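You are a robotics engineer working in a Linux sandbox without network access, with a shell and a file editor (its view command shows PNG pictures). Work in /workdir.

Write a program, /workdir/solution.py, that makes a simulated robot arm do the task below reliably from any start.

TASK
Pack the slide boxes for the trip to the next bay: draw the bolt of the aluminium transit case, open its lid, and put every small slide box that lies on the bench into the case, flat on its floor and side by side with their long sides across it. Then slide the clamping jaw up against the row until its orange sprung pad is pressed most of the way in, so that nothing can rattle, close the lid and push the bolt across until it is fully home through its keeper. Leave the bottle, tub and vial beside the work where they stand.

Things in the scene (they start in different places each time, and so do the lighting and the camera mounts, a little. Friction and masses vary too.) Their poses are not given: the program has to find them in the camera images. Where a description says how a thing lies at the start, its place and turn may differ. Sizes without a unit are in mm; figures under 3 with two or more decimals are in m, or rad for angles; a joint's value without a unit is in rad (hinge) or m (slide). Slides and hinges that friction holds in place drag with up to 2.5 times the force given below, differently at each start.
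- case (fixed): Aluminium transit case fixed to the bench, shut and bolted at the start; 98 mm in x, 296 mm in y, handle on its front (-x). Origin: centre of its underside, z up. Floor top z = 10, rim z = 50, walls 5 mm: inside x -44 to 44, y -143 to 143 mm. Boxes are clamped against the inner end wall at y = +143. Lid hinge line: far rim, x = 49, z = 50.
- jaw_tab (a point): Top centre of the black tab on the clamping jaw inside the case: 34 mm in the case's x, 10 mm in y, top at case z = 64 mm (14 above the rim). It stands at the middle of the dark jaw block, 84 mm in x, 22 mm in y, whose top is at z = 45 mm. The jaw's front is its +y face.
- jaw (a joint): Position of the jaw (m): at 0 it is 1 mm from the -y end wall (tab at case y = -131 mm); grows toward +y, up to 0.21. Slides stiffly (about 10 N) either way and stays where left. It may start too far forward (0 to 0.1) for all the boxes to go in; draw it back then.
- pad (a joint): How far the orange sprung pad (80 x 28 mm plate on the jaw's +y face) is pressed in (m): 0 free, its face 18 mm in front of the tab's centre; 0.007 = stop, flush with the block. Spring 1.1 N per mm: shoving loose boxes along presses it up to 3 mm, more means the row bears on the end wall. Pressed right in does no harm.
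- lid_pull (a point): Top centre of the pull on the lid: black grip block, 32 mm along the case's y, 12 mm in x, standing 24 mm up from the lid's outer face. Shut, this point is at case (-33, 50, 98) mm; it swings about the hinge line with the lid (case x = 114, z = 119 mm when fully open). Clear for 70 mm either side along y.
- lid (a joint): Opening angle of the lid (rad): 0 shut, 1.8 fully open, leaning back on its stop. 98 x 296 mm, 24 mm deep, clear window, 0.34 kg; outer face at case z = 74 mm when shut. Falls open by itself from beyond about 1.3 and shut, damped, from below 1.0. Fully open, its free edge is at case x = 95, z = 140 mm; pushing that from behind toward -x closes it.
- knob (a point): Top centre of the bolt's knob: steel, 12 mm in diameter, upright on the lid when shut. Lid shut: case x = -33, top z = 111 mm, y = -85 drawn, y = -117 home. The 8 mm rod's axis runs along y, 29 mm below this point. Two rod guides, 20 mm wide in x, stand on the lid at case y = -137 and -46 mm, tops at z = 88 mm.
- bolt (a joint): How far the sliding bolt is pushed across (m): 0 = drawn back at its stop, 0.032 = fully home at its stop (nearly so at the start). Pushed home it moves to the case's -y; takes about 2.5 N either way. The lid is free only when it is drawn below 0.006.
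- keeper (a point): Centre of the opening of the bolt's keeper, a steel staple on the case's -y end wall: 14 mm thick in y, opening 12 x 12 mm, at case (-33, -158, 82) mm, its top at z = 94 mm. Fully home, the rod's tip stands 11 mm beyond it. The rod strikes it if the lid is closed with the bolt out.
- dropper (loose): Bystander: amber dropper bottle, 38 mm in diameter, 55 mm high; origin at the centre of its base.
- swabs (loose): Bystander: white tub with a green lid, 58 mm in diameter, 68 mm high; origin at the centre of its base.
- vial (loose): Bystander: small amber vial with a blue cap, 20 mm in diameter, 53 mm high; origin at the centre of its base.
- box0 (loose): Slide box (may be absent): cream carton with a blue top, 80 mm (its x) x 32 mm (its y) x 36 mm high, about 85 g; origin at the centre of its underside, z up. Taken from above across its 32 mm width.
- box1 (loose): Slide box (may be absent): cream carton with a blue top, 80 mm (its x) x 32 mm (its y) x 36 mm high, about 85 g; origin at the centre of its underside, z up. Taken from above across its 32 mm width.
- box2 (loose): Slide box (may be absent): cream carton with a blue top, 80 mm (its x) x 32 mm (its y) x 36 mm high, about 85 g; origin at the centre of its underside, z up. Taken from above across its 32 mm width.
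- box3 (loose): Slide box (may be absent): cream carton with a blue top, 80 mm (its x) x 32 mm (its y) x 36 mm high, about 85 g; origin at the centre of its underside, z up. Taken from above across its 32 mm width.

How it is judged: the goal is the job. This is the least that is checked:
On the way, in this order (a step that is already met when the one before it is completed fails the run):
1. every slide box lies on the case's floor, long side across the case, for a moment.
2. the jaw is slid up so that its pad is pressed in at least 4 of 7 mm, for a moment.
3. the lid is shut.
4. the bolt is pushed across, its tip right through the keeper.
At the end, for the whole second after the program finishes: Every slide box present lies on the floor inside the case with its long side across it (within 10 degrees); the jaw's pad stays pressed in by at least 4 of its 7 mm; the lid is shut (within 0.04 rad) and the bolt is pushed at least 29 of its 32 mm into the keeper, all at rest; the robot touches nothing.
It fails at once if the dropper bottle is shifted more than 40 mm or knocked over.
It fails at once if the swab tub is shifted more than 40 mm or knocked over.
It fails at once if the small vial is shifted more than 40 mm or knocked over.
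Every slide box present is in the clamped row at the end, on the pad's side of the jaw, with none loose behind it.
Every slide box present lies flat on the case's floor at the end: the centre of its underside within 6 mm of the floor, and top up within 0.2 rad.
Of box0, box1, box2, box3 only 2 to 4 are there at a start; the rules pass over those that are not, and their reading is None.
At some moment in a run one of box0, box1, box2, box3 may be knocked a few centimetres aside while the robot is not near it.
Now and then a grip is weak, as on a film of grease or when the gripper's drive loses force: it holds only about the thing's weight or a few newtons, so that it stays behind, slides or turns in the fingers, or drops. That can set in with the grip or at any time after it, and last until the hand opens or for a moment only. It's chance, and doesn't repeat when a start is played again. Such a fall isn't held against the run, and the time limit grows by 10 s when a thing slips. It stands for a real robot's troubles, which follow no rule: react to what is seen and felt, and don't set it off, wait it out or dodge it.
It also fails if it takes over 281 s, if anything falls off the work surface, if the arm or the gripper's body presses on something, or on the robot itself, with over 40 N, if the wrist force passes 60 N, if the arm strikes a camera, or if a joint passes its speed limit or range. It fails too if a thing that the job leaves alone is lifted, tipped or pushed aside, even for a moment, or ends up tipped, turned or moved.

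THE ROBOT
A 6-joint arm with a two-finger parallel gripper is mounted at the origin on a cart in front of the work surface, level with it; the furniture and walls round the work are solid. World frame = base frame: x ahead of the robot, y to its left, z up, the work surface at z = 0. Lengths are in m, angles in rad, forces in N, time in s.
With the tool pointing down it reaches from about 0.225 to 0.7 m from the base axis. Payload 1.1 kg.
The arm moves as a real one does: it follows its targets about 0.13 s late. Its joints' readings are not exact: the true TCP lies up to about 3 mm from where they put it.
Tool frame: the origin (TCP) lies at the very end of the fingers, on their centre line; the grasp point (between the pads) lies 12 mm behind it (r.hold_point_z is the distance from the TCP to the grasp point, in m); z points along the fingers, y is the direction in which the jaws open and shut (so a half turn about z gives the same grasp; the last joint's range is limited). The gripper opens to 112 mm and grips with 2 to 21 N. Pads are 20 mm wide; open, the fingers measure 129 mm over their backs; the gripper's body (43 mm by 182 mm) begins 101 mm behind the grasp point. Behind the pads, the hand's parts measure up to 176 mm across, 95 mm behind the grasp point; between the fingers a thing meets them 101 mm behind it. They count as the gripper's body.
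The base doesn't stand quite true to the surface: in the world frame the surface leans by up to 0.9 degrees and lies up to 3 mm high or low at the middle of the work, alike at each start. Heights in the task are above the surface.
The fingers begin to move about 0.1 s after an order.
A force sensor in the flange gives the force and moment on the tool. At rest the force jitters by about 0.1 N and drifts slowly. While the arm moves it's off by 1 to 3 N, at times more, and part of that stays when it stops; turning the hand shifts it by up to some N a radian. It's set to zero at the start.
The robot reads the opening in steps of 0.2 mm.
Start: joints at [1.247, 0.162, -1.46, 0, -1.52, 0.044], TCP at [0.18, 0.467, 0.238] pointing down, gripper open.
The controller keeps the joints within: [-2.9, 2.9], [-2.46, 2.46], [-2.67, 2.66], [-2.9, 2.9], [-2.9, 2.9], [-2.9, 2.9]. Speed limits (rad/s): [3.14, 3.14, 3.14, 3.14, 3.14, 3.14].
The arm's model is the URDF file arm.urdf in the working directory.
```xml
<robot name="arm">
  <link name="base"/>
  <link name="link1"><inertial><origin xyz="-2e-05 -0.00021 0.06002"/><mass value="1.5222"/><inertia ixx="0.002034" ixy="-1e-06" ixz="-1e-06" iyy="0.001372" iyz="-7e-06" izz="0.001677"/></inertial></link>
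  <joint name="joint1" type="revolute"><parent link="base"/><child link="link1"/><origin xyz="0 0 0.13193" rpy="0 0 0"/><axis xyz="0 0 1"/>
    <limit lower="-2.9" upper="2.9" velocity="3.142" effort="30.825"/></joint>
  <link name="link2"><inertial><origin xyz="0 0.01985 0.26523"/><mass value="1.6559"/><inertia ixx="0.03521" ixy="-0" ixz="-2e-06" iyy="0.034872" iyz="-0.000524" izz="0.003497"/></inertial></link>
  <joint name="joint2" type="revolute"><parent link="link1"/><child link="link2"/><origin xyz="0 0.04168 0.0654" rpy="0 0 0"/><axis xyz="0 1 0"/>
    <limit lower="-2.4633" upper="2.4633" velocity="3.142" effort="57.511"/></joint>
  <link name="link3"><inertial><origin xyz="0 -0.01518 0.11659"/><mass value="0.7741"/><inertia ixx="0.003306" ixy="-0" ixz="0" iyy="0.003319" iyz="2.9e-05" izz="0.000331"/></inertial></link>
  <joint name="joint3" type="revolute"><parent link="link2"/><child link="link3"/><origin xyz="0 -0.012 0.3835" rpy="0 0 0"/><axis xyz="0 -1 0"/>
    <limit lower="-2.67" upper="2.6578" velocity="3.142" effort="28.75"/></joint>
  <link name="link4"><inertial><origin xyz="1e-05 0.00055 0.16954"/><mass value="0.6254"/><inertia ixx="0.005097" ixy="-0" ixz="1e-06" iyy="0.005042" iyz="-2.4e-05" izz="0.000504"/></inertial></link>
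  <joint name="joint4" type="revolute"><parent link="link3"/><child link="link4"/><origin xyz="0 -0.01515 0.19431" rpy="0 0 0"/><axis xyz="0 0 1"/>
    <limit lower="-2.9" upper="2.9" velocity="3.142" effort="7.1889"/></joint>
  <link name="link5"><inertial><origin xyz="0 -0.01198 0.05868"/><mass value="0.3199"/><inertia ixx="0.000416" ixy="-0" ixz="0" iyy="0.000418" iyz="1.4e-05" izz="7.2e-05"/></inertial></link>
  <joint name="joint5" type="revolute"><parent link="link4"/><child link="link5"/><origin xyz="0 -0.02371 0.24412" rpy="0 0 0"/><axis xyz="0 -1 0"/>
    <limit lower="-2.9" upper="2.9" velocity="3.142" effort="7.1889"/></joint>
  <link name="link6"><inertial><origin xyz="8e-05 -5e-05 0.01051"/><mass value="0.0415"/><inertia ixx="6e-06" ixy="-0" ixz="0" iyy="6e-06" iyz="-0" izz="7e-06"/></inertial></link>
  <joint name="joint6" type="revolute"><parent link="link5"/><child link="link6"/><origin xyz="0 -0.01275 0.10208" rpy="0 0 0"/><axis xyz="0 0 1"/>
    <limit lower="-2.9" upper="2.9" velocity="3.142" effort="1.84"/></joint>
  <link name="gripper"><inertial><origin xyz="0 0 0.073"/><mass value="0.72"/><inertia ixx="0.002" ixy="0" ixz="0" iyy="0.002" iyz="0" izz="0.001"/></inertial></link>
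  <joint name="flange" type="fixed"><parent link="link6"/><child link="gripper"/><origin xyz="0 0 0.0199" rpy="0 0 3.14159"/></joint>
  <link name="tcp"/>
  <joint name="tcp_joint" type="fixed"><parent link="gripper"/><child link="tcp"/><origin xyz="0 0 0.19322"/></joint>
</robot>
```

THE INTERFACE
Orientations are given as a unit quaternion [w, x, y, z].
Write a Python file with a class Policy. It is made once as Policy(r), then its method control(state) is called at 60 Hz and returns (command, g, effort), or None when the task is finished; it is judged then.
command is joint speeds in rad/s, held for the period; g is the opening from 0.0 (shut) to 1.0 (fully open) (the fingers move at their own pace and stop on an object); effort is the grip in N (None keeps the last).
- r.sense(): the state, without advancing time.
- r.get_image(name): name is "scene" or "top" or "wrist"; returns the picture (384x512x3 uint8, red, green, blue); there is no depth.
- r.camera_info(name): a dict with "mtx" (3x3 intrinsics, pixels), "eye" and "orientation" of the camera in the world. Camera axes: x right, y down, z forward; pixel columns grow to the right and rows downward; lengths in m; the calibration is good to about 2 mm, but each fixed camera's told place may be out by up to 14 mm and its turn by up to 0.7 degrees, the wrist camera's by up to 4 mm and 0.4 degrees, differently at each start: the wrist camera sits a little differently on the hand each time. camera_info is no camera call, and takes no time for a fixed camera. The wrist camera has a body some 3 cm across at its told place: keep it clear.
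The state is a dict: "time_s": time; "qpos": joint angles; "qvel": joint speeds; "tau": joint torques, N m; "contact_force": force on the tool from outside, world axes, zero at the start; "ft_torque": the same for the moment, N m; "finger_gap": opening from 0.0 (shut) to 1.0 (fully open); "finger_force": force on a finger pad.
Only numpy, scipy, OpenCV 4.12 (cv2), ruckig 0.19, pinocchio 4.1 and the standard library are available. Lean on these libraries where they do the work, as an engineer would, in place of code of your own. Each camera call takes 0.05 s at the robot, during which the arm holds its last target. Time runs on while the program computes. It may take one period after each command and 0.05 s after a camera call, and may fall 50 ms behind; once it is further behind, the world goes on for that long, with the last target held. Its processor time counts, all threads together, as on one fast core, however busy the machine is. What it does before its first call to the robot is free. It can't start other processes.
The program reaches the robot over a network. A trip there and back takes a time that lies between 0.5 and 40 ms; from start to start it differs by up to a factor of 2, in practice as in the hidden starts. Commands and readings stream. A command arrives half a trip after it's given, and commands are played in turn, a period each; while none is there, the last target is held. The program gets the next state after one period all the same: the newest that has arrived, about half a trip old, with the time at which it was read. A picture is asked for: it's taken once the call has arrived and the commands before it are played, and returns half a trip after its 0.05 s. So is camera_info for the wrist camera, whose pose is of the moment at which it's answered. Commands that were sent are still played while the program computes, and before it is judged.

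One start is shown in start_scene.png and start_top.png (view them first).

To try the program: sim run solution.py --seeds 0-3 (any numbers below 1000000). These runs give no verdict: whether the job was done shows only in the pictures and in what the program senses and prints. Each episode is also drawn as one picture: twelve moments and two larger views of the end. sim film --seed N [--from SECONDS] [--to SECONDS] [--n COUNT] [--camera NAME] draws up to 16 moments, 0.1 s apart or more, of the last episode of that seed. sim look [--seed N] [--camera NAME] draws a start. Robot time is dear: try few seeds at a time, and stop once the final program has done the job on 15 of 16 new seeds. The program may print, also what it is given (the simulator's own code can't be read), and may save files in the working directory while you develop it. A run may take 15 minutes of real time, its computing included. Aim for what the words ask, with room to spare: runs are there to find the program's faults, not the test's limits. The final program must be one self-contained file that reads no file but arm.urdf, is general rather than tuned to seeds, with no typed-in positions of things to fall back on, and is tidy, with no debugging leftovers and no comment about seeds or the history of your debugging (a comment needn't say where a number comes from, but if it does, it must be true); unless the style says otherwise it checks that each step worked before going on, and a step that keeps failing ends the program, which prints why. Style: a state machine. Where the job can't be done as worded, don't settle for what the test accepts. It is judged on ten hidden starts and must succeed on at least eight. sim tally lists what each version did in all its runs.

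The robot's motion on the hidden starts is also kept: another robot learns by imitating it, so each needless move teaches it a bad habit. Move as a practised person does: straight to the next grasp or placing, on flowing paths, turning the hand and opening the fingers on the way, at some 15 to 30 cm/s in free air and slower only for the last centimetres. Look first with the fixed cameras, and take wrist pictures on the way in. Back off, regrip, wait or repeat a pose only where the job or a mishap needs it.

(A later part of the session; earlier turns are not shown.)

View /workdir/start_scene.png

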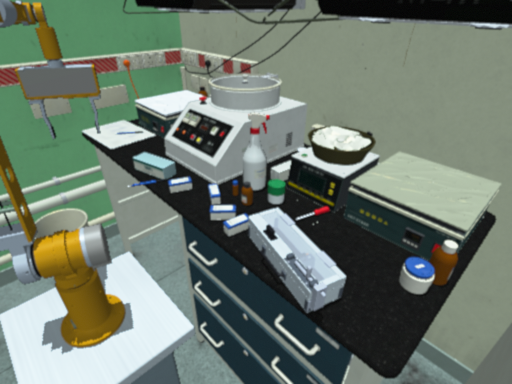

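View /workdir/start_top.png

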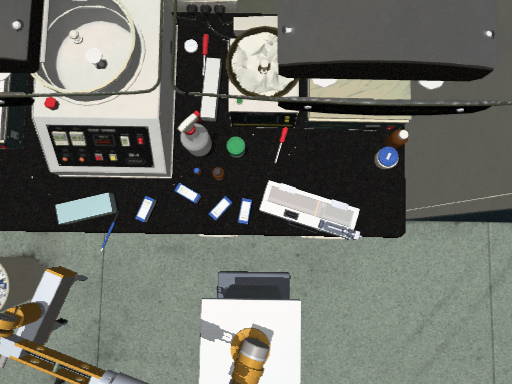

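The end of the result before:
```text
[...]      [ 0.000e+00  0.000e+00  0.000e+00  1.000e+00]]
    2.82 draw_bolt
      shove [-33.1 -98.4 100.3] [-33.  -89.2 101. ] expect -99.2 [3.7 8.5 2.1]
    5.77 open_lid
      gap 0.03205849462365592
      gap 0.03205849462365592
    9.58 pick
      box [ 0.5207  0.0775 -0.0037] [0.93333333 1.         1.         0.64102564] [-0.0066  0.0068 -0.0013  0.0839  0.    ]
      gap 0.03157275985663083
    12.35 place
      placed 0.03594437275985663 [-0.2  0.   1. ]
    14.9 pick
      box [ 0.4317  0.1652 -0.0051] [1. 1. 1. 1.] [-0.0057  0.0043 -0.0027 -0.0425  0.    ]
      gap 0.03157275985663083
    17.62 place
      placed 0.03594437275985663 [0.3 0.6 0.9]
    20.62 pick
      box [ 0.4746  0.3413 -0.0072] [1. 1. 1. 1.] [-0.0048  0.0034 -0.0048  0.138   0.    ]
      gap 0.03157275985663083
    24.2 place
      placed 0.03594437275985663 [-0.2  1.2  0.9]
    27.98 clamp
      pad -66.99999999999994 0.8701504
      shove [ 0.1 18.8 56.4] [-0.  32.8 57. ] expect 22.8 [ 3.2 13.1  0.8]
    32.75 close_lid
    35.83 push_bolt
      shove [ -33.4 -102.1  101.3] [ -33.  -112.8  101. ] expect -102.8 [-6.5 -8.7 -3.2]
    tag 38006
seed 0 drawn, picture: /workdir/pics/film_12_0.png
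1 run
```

```bash
cd /workdir; cat > dev/pics.py <<'E'
import pickle,sys,cv2,numpy as np
log,pics=pickle.load(open(f'dev/run_{sys.argv[1]}.pkl','rb'))
a,b=(float(sys.argv[2]),float(sys.argv[3])) if len(sys.argv)>2 else (0,999)
L=[]
for i,p in enumerate(pics):
    if not a<=p['t']<=b: continue
    o=p['im'][...,::-1].copy();cv2.putText(o,f"{i} {p['name']} {p['t']:.1f}",(5,20),0,.6,(0,255,255),2);L.append(o)
while len(L)%4:L.append(L[0]*0)
cv2.imwrite('dev/W.png',np.vstack([np.hstack(L[i:i+4]) for i in range(0,len(L),4)]))
E
cat > dev/tr.py <<'E'
import pickle,sys,numpy as np
np.set_printoptions(precision=1,suppress=True,linewidth=200,floatmode='fixed')
log,pics=pickle.load(open(f'dev/run_{sys.argv[1]}.pkl','rb'))
a,b,k=float(sys.argv[2]),float(sys.argv[3]),int(sys.argv[4])
for l in [l for l in log if a<=l['time_s']<=b][::k]:
    I=np.linalg.inv(l['case']);f=lambda p:(I[:3,:3]@p+I[:3,3])*1e3
    print(f"{l['time_s']:.2f}",l['name'],f(l['target'][:3]),f(l['hand'][:3,3]),'F',I[:3,:3]@l['contact_force'],'tau',l['tau'][[0,3,4]],f"gap {l['finger_gap']*112:.1f} ff {l['finger_force']:.1f}")
E
python3 dev/pics.py 38006; python3 dev/tr.py 38006 3.4 9.6 5; python3 dev/tr.py 38006 29.5 32.5 4
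```

View /workdir/dev/W.png

```text
3.40 draw_bolt [-33.0 -82.9 172.1] [-30.6 -49.8 200.3] F [ 7.7 -4.7  0.7] tau [-0.5 -0.5  0.1] gap 0.5 ff 0.0
3.48 draw_bolt [ -33.0 -100.9  157.3] [-30.4 -67.6 185.6] F [ 7.6 -3.6  0.0] tau [-0.6 -0.5  0.1] gap 0.5 ff 0.0
3.57 draw_bolt [ -33.0 -118.4  142.8] [-30.3 -85.7 170.7] F [ 8.4 -5.0  0.2] tau [-0.6 -0.5  0.1] gap 0.5 ff 0.0
3.65 draw_bolt [ -33.0 -131.7  131.8] [ -30.3 -103.9  156.1] F [ 7.6 -4.4 -0.3] tau [-0.5 -0.5  0.1] gap 0.5 ff 0.0
3.73 draw_bolt [ -33.0 -138.6  123.1] [ -31.0 -122.1  143.0] F [ 7.6 -6.1 -0.2] tau [ 1.3 -0.2  0.1] gap 0.5 ff 0.0
3.82 draw_bolt [ -33.0 -140.0  114.8] [ -31.1 -132.7  132.5] F [ 8.8 -4.5  0.2] tau [ 0.3 -0.2  0.1] gap 0.5 ff 0.0
3.90 draw_bolt [ -33.0 -140.0  107.3] [ -31.6 -138.0  122.9] F [ 8.3 -5.0 -0.3] tau [-0.1 -0.2  0.1] gap 0.5 ff 0.0
3.98 draw_bolt [ -33.0 -140.0  101.8] [ -32.0 -139.7  114.3] F [ 7.7 -4.7  0.6] tau [-0.4 -0.1  0.1] gap 0.5 ff 0.0
4.07 draw_bolt [ -33.0 -138.0  101.0] [ -32.5 -139.9  107.1] F [ 7.9 -4.7  0.6] tau [-0.4 -0.1  0.1] gap 0.5 ff 0.0
4.15 draw_bolt [ -33.0 -131.3  101.0] [ -33.0 -139.5  103.2] F [ 7.8 -5.2  0.1] tau [ 1.3 -0.1  0.1] gap 0.5 ff 0.0
4.23 draw_bolt [ -33.0 -123.8  101.0] [ -32.9 -135.7  101.6] F [ 8.5 -5.6  0.3] tau [ 1.0 -0.1  0.1] gap 0.5 ff 0.0
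4.32 draw_bolt [ -33.0 -116.3  101.0] [ -33.2 -130.2  100.3] F [ 8.1 -5.9 -0.0] tau [ 0.5 -0.1  0.0] gap 0.5 ff 0.9
4.40 draw_bolt [ -33.0 -110.3  101.0] [ -33.2 -126.4  100.4] F [  7.8 -10.7  -1.0] tau [ 3.4  1.3 -0.2] gap 0.5 ff 2.7
4.48 draw_bolt [ -33.0 -108.3  101.0] [ -33.2 -120.1  100.4] F [ 8.3 -9.9 -1.3] tau [ 2.9  1.3 -0.2] gap 0.5 ff 2.6
4.57 draw_bolt [ -33.0 -106.7  101.0] [ -33.2 -115.8  100.4] F [  8.8 -10.0  -1.6] tau [ 3.0  1.3 -0.3] gap 0.5 ff 2.6
4.65 draw_bolt [ -33.0 -105.0  101.0] [ -33.2 -113.2  100.4] F [  8.7 -10.0  -1.6] tau [ 3.1  1.3 -0.3] gap 0.5 ff 2.5
4.73 draw_bolt [ -33.0 -103.3  101.0] [ -33.2 -111.3  100.3] F [  8.9 -10.3  -1.3] tau [ 3.1  1.3 -0.2] gap 0.5 ff 2.5
4.82 draw_bolt [ -33.0 -101.7  101.0] [ -33.2 -109.6  100.3] F [  8.7 -10.2  -1.7] tau [ 3.1  1.3 -0.3] gap 0.5 ff 2.5
4.90 draw_bolt [ -33.0 -100.0  101.0] [ -33.2 -107.9  100.3] F [  8.8 -10.1  -1.6] tau [ 3.2  1.3 -0.3] gap 0.5 ff 2.5
4.98 draw_bolt [-33.0 -98.3 101.0] [ -33.2 -106.2  100.3] F [  8.8 -10.1  -1.7] tau [ 3.2  1.3 -0.3] gap 0.5 ff 2.5
5.07 draw_bolt [-33.0 -96.7 101.0] [ -33.2 -104.6  100.3] F [  8.9 -10.4  -1.8] tau [ 3.2  1.3 -0.2] gap 0.5 ff 2.5
5.15 draw_bolt [-33.0 -95.0 101.0] [ -33.1 -102.9  100.3] F [  8.4 -10.6  -1.8] tau [ 3.2  1.3 -0.2] gap 0.5 ff 2.5
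5.23 draw_bolt [-33.0 -93.3 101.0] [ -33.1 -101.3  100.3] F [  8.9 -10.5  -1.2] tau [ 3.2  1.3 -0.2] gap 0.5 ff 2.5
5.32 draw_bolt [-33.0 -91.7 101.0] [-33.1 -99.6 100.3] F [  8.8 -10.3  -1.8] tau [ 3.2  1.3 -0.2] gap 0.5 ff 2.5
5.40 draw_bolt [-33.0 -90.0 101.0] [-33.1 -98.5 100.3] F [  8.4 -12.2  -2.0] tau [ 4.4  1.3 -0.3] gap 0.5 ff 3.6
5.48 draw_bolt [-33.0 -89.2 101.0] [-33.1 -98.4 100.3] F [  8.8 -14.3  -1.9] tau [ 5.3  1.8 -0.4] gap 0.5 ff 4.6
5.57 draw_bolt [-33.0 -89.8 102.0] [-33.2 -98.4 100.4] F [  9.0 -15.5  -2.1] tau [ 5.7  2.0 -0.4] gap 0.5 ff 5.1
5.65 draw_bolt [-33.0 -93.3 108.4] [-33.2 -98.4 100.4] F [  9.1 -15.4  -3.3] tau [ 4.2  2.0 -0.9] gap 0.5 ff 5.1
5.73 draw_bolt [-33.0 -98.8 118.4] [-33.3 -98.5 101.4] F [ 13.8 -12.5  -6.6] tau [ 2.1  1.9 -2.1] gap 0.5 ff 3.8
5.82 open_lid [ -33.0 -102.4  126.1] [-36.5 -98.5 107.3] F [ 8.6 -7.0 -3.2] tau [ 0.4  0.5 -0.4] gap 0.5 ff 1.2
5.90 open_lid [-33.4 -97.5 127.7] [-36.4 -97.9 116.6] F [ 8.1 -5.5  0.2] tau [-0.6 -0.1 -0.1] gap 1.5 ff 0.0
5.98 open_lid [-34.2 -83.4 127.2] [-33.7 -98.1 123.9] F [ 7.9 -5.8  0.4] tau [ 2.3 -0.2  0.1] gap 9.7 ff 0.0
6.07 open_lid [-35.4 -62.1 126.4] [-32.0 -90.6 127.9] F [ 8.5 -5.7  0.6] tau [ 1.8 -0.1 -0.0] gap 20.4 ff 0.0
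6.15 open_lid [-36.8 -38.8 125.5] [-32.7 -74.8 128.5] F [ 8.1 -5.6  0.8] tau [ 1.3 -0.2  0.1] gap 31.6 ff 0.0
6.23 open_lid [-38.2 -15.6 124.6] [-35.8 -53.5 127.9] F [ 6.7 -5.9  0.8] tau [ 0.8 -0.5  0.5] gap 42.7 ff 0.0
6.32 open_lid [-39.5   7.7 123.6] [-37.0 -30.9 127.1] F [ 7.7 -6.1  1.3] tau [ 0.7 -0.6  0.3] gap 47.1 ff 0.0
6.40 open_lid [-40.8  29.1 122.8] [-38.5  -7.8 126.2] F [ 7.8 -5.3  0.4] tau [ 0.6 -0.6  0.4] gap 47.8 ff 0.0
6.55 open_lid [-41.6  43.4 122.2] [-41.8  31.5 124.7] F [ 7.0 -3.5  0.9] tau [-1.3 -1.1  0.5] gap 48.1 ff 0.0
6.63 open_lid [-41.1  49.4 119.0] [-42.3  40.5 124.3] F [ 7.7 -5.0  1.5] tau [ 0.5 -0.6  0.5] gap 48.1 ff 0.0
6.72 open_lid [-38.4  50.0 109.3] [-42.1  48.4 122.8] F [ 7.8 -4.8  2.2] tau [ 0.1 -0.7  0.5] gap 48.1 ff 0.0
6.80 open_lid [-35.0  50.0  97.4] [-39.7  51.6 118.0] F [ 7.5 -4.7  2.5] tau [ 0.3 -0.7  0.5] gap 48.1 ff 0.0
6.88 open_lid [-32.1  50.0  87.1] [-37.2  52.2 108.1] F [ 8.0 -4.4  2.7] tau [-0.2 -0.7  0.5] gap 48.1 ff 0.0
6.97 open_lid [-31.1  50.0  83.4] [-34.7  52.4  97.3] F [ 7.7 -4.8  1.6] tau [-0.5 -0.7  0.5] gap 48.1 ff 0.0
7.05 open_lid [-31.0  50.0  83.2] [-32.8  51.6  89.4] F [ 8.1 -4.8  1.7] tau [-0.5 -0.7  0.5] gap 48.1 ff 0.0
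7.13 open_lid [-31.0  50.0  83.2] [-31.5  49.7  86.0] F [ 7.6 -5.2  1.9] tau [ 0.2 -0.5  0.5] gap 42.5 ff 0.0
7.22 open_lid [-31.0  50.0  83.2] [-31.0  50.5  84.9] F [ 6.0 -0.3  3.4] tau [-0.6 -1.2  0.4] gap 32.3 ff 3.1
7.30 open_lid [-30.9  50.0  83.5] [-31.0  50.7  84.9] F [ 6.8 -5.8  4.4] tau [-0.6 -0.3  0.8] gap 32.1 ff 14.0
7.38 open_lid [-29.0  50.0  87.2] [-31.0  50.7  84.9] F [ 5.4 -4.6  6.5] tau [-0.6 -0.3  0.5] gap 32.1 ff 14.0
7.47 open_lid [-24.2  50.0  95.0] [-31.1  50.7  84.9] F [ 8.4 -4.8  0.6] tau [-0.6 -0.3  0.0] gap 32.1 ff 14.0
7.55 open_lid [-18.3  50.0 102.7] [-30.2  50.6  86.9] F [ 9.2 -3.4 -3.3] tau [-0.8 -0.6 -0.1] gap 32.1 ff 14.0
7.63 open_lid [-11.6  50.0 109.6] [-27.9  50.6  91.1] F [ 7.6 -2.8 -5.2] tau [-1.5 -0.8  0.4] gap 32.1 ff 14.0
7.72 open_lid [ -4.2  50.0 115.9] [-24.5  50.6  96.5] F [ 4.3 -2.4 -3.4] tau [-1.7 -0.9  1.1] gap 32.1 ff 14.0
7.80 open_lid [  3.8  50.0 121.2] [-19.9  50.6 102.5] F [ 0.4 -2.7 -0.1] tau [-1.9 -1.0  2.0] gap 32.1 ff 14.0
7.88 open_lid [ 12.4  50.0 125.7] [-13.8  50.6 108.8] F [-3.1 -3.5  4.2] tau [-2.0 -1.0  2.8] gap 32.1 ff 14.0
7.97 open_lid [ 21.4  50.0 129.2] [ -5.5  50.7 115.7] F [-4.6 -4.3  7.2] tau [-1.8 -0.8  3.1] gap 32.1 ff 14.0
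8.05 open_lid [ 30.7  50.0 131.7] [  5.4  50.7 122.4] F [-3.2 -4.3  7.9] tau [-1.4 -0.5  2.8] gap 32.1 ff 14.0
8.13 open_lid [ 40.2  50.0 133.2] [ 17.3  50.7 127.8] F [-0.3 -5.2  7.4] tau [-1.0 -0.3  2.1] gap 32.1 ff 14.0
8.22 open_lid [ 49.9  50.0 133.7] [ 28.6  50.7 131.4] F [ 1.0 -4.9  7.3] tau [-0.9 -0.2  1.6] gap 32.1 ff 14.0
8.30 open_lid [ 59.5  50.0 133.1] [ 39.5  50.7 133.4] F [ 3.4 -4.7  6.4] tau [-0.8 -0.1  1.2] gap 32.1 ff 14.0
8.38 open_lid [ 69.0  50.0 131.4] [ 50.1  50.7 134.1] F [ 3.7 -5.0  6.4] tau [-0.7 -0.1  0.9] gap 32.1 ff 14.0
8.47 open_lid [ 78.1  50.0 128.9] [ 60.5  50.7 133.5] F [ 4.8 -5.1  5.5] tau [-0.6 -0.0  0.7] gap 32.1 ff 14.0
8.55 open_lid [ 83.2  50.0 126.9] [ 70.6  50.7 131.9] F [ 6.2 -4.7  5.0] tau [-0.5 -0.0  0.4] gap 32.1 ff 14.0
8.63 open_lid [ 83.7  50.0 126.7] [ 78.8  50.7 129.7] F [ 8.2 -4.6  3.8] tau [-0.5 -0.1 -0.1] gap 32.1 ff 14.0
8.72 open_lid [ 83.7  50.0 126.7] [ 83.0  50.7 128.2] F [ 8.1 -4.3  4.2] tau [-0.5 -0.0 -0.1] gap 32.1 ff 14.0
8.80 open_lid [ 83.7  50.0 126.7] [ 84.1  50.4 125.8] F [ 8.4 -4.3 -0.6] tau [-0.5 -0.2 -0.3] gap 35.7 ff 0.0
8.88 open_lid [ 83.7  50.0 126.7] [ 83.1  49.0 124.4] F [ 7.9 -4.4 -0.5] tau [-0.5 -0.1 -0.3] gap 42.3 ff 0.0
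8.97 open_lid [ 83.7  50.0 128.7] [ 83.3  47.3 124.8] F [ 7.9 -5.6 -0.1] tau [ 0.6 -0.1 -0.2] gap 43.7 ff 0.0
9.05 open_lid [ 83.7  50.0 137.9] [ 83.8  47.8 125.9] F [ 8.6 -4.9 -1.8] tau [ 0.6 -0.2 -0.6] gap 44.0 ff 0.6
9.13 open_lid [ 83.8  50.0 153.3] [ 83.5  47.7 129.6] F [ 9.4 -4.7 -2.6] tau [ 0.8 -0.2 -0.7] gap 44.0 ff 0.6
9.22 open_lid [ 83.8  50.0 168.8] [ 83.1  48.0 140.2] F [ 8.6 -5.5 -2.5] tau [ 0.7 -0.2 -0.5] gap 44.0 ff 0.3
9.30 open_lid [ 81.8  50.0 177.9] [ 83.5  48.4 155.6] F [ 7.9 -4.9 -1.0] tau [ 0.7 -0.2 -0.2] gap 44.0 ff 0.0
9.38 open_lid [ 72.7  50.0 179.9] [ 83.4  48.7 168.7] F [ 8.6 -4.6 -0.1] tau [ 0.9 -0.3 -0.3] gap 44.0 ff 0.0
9.47 open_lid [ 56.2  50.0 179.9] [ 79.2  49.2 176.9] F [ 9.6 -5.0  0.1] tau [ 1.0 -0.5 -0.1] gap 44.0 ff 0.0
9.55 open_lid [ 38.2  50.0 180.0] [ 68.0  49.6 180.4] F [ 9.1 -4.6 -0.4] tau [ 0.9 -0.5 -0.0] gap 44.0 ff 0.0
29.50 clamp [ -0.0 -94.0  57.0] [  -0.4 -102.1   58.4] F [ 7.3 -4.7  2.8] tau [ 1.1 -0.4  0.8] gap 0.5 ff 0.0
29.57 clamp [ -0.0 -88.0  57.0] [ -0.2 -99.4  57.7] F [ 7.4 -5.5  2.8] tau [ 1.0 -0.4  0.7] gap 0.5 ff 0.0
29.63 clamp [ -0.0 -82.0  57.0] [ -0.2 -95.2  56.8] F [ 5.8 -5.0  5.0] tau [ 0.6 -0.2  0.6] gap 0.5 ff 3.0
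29.70 clamp [ -0.0 -76.0  57.0] [ -0.0 -94.8  56.9] F [  7.0 -17.7   2.3] tau [7.7 1.6 0.4] gap 0.5 ff 6.2
29.77 clamp [ -0.0 -70.0  57.0] [ -0.1 -92.0  56.9] F [  6.6 -18.0   2.9] tau [8.0 1.7 0.4] gap 0.5 ff 6.6
29.83 clamp [ -0.0 -64.0  57.0] [ -0.1 -87.5  56.9] F [  6.9 -18.3   2.7] tau [8.1 1.8 0.4] gap 0.5 ff 6.7
29.90 clamp [ -0.0 -58.0  57.0] [ -0.1 -82.4  56.9] F [  7.0 -18.4   2.3] tau [8.1 1.8 0.5] gap 0.5 ff 6.8
29.97 clamp [ -0.0 -52.0  57.0] [ -0.1 -76.9  56.9] F [  7.2 -18.2   3.0] tau [8.1 1.8 0.6] gap 0.5 ff 6.9
30.03 clamp [ -0.0 -46.0  57.0] [ -0.1 -71.1  56.8] F [  7.4 -19.1   3.2] tau [8.1 1.8 0.6] gap 0.5 ff 6.9
30.10 clamp [ -0.0 -40.0  57.0] [ -0.1 -65.3  56.8] F [  7.1 -19.3   3.9] tau [8.1 1.8 0.7] gap 0.5 ff 6.9
30.17 clamp [ -0.0 -34.0  57.0] [ -0.0 -59.4  56.8] F [  7.6 -18.8   3.7] tau [8.1 1.7 0.8] gap 0.5 ff 6.9
30.23 clamp [ -0.0 -28.0  57.0] [ -0.0 -53.4  56.7] F [  7.2 -18.9   3.4] tau [8.1 1.7 0.9] gap 0.5 ff 6.9
30.30 clamp [ -0.0 -22.0  57.0] [ -0.0 -47.4  56.7] F [  7.7 -18.7   3.7] tau [8.1 1.7 1.0] gap 0.5 ff 6.9
30.37 clamp [ -0.0 -16.0  57.0] [  0.0 -41.5  56.7] F [  7.3 -18.8   3.8] tau [8.1 1.7 1.1] gap 0.5 ff 6.9
30.43 clamp [ -0.0 -10.0  57.0] [  0.0 -35.5  56.7] F [  8.0 -19.6   3.8] tau [8.1 1.7 1.2] gap 0.5 ff 6.9
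30.50 clamp [-0.0 -4.0 57.0] [ -0.0 -29.5  56.6] F [  8.1 -18.6   2.8] tau [8.1 1.7 1.2] gap 0.5 ff 6.9
30.57 clamp [-0.0  2.0 57.0] [ -0.0 -23.6  56.6] F [  9.5 -19.8   1.3] tau [8.3 1.7 1.1] gap 0.5 ff 7.1
30.63 clamp [-0.0  7.9 57.0] [ -0.0 -17.6  56.6] F [ 10.2 -19.6  -0.6] tau [8.2 1.6 1.0] gap 0.5 ff 7.0
30.70 clamp [-0.0 12.0 57.0] [  0.0 -11.7  56.6] F [ 10.0 -18.8   0.1] tau [8.2 1.6 0.9] gap 0.5 ff 6.9
30.77 clamp [-0.0 13.6 57.0] [ 0.0 -6.2 56.6] F [  9.3 -18.7   0.7] tau [8.0 1.5 0.8] gap 0.5 ff 6.8
30.83 clamp [-0.0 15.0 57.0] [ 0.0 -2.1 56.5] F [ 10.5 -17.7   0.8] tau [7.7 1.5 0.8] gap 0.5 ff 6.6
30.90 clamp [-0.0 16.3 57.0] [ 0.0  0.6 56.5] F [ 10.4 -18.0   1.0] tau [7.6 1.4 0.7] gap 0.5 ff 6.5
30.97 clamp [-0.0 17.7 57.0] [ 0.0  2.6 56.5] F [ 10.4 -17.9   0.9] tau [7.6 1.4 0.7] gap 0.5 ff 6.4
31.03 clamp [-0.0 19.0 57.0] [ 0.0  4.1 56.5] F [ 10.6 -18.2   1.0] tau [7.7 1.4 0.7] gap 0.5 ff 6.4
31.10 clamp [-0.0 20.3 57.0] [ 0.0  5.4 56.5] F [ 10.7 -18.1   1.7] tau [7.8 1.5 0.7] gap 0.5 ff 6.4
31.17 clamp [-0.0 21.7 57.0] [ 0.0  6.8 56.5] F [ 11.0 -18.0   1.5] tau [7.8 1.5 0.6] gap 0.5 ff 6.4
31.23 clamp [-0.0 23.0 57.0] [ 0.0  8.1 56.5] F [ 11.2 -17.4   1.5] tau [7.8 1.5 0.6] gap 0.5 ff 6.4
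31.30 clamp [-0.0 24.3 57.0] [ 0.0  9.4 56.5] F [ 11.1 -17.7   1.9] tau [7.8 1.5 0.6] gap 0.5 ff 6.4
31.37 clamp [-0.0 25.7 57.0] [ 0.0 10.7 56.4] F [ 11.2 -18.1   2.1] tau [7.8 1.5 0.5] gap 0.5 ff 6.5
31.43 clamp [-0.0 27.0 57.0] [ 0.0 12.0 56.4] F [ 11.5 -18.2   2.3] tau [7.8 1.5 0.5] gap 0.5 ff 6.5
31.50 clamp [-0.0 28.3 57.0] [ 0.0 13.3 56.4] F [ 11.3 -17.9   2.3] tau [7.8 1.5 0.5] gap 0.5 ff 6.5
31.57 clamp [-0.0 29.7 57.0] [ 0.0 14.6 56.4] F [ 11.4 -18.1   2.6] tau [7.8 1.5 0.5] gap 0.5 ff 6.5
31.63 clamp [-0.0 31.0 57.0] [ 0.0 15.9 56.4] F [ 11.3 -17.9   2.4] tau [7.8 1.5 0.5] gap 0.5 ff 6.5
31.70 clamp [-0.0 32.3 57.0] [ 0.0 17.3 56.4] F [ 11.5 -17.8   2.3] tau [7.9 1.5 0.6] gap 0.5 ff 6.5
31.77 clamp [-0.0 32.8 57.0] [ 0.0 18.6 56.4] F [ 11.3 -17.6   2.4] tau [7.8 1.5 0.6] gap 0.5 ff 6.5
31.83 clamp [-0.0 32.8 57.0] [ 0.0 19.4 56.4] F [ 11.5 -18.4   2.5] tau [8.2 1.6 0.6] gap 0.5 ff 6.8
31.90 clamp [-0.0 32.8 57.0] [ 0.0 19.7 56.4] F [ 11.5 -18.9   2.3] tau [8.4 1.7 0.7] gap 0.5 ff 7.0
31.97 clamp [-0.0 32.8 57.0] [ 0.0 19.7 56.4] F [ 11.5 -19.1   2.6] tau [8.4 1.7 0.7] gap 0.5 ff 7.0
32.03 clamp [-0.0 32.8 57.0] [ 0.0 19.8 56.4] F [ 11.6 -18.9   2.7] tau [8.4 1.7 0.7] gap 0.5 ff 7.0
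32.10 clamp [-0.0 32.7 57.0] [ 0.0 19.8 56.4] F [ 11.6 -18.9   2.5] tau [8.4 1.7 0.7] gap 0.5 ff 6.9
32.17 clamp [-0.0 30.8 57.0] [ 0.0 19.8 56.4] F [ 11.5 -18.7   2.7] tau [8.0 1.7 0.7] gap 0.5 ff 6.9
32.23 clamp [-0.0 25.6 57.0] [ 0.1 19.8 56.4] F [ 11.5 -18.5   2.5] tau [5.4 2.2 0.7] gap 0.5 ff 6.9
32.30 clamp [-0.0 19.7 57.0] [ 0.1 19.6 56.4] F [ 10.4 -13.7   4.4] tau [3.3 1.6 0.8] gap 0.5 ff 4.5
32.37 clamp [-0.0 15.6 57.0] [ 0.1 19.5 56.3] F [ 8.2 -6.6  4.6] tau [0.2 0.2 0.5] gap 0.5 ff 0.8
32.43 clamp [ 0.0 14.6 58.1] [-1.1 18.6 55.2] F [ 7.0 -5.1  1.8] tau [-0.6 -0.3  0.6] gap 0.5 ff 0.0
32.50 clamp [ 0.0 13.5 63.4] [-1.1 16.7 55.4] F [ 8.0 -4.4  3.0] tau [-0.2 -0.1  0.3] gap 0.5 ff 0.0
```

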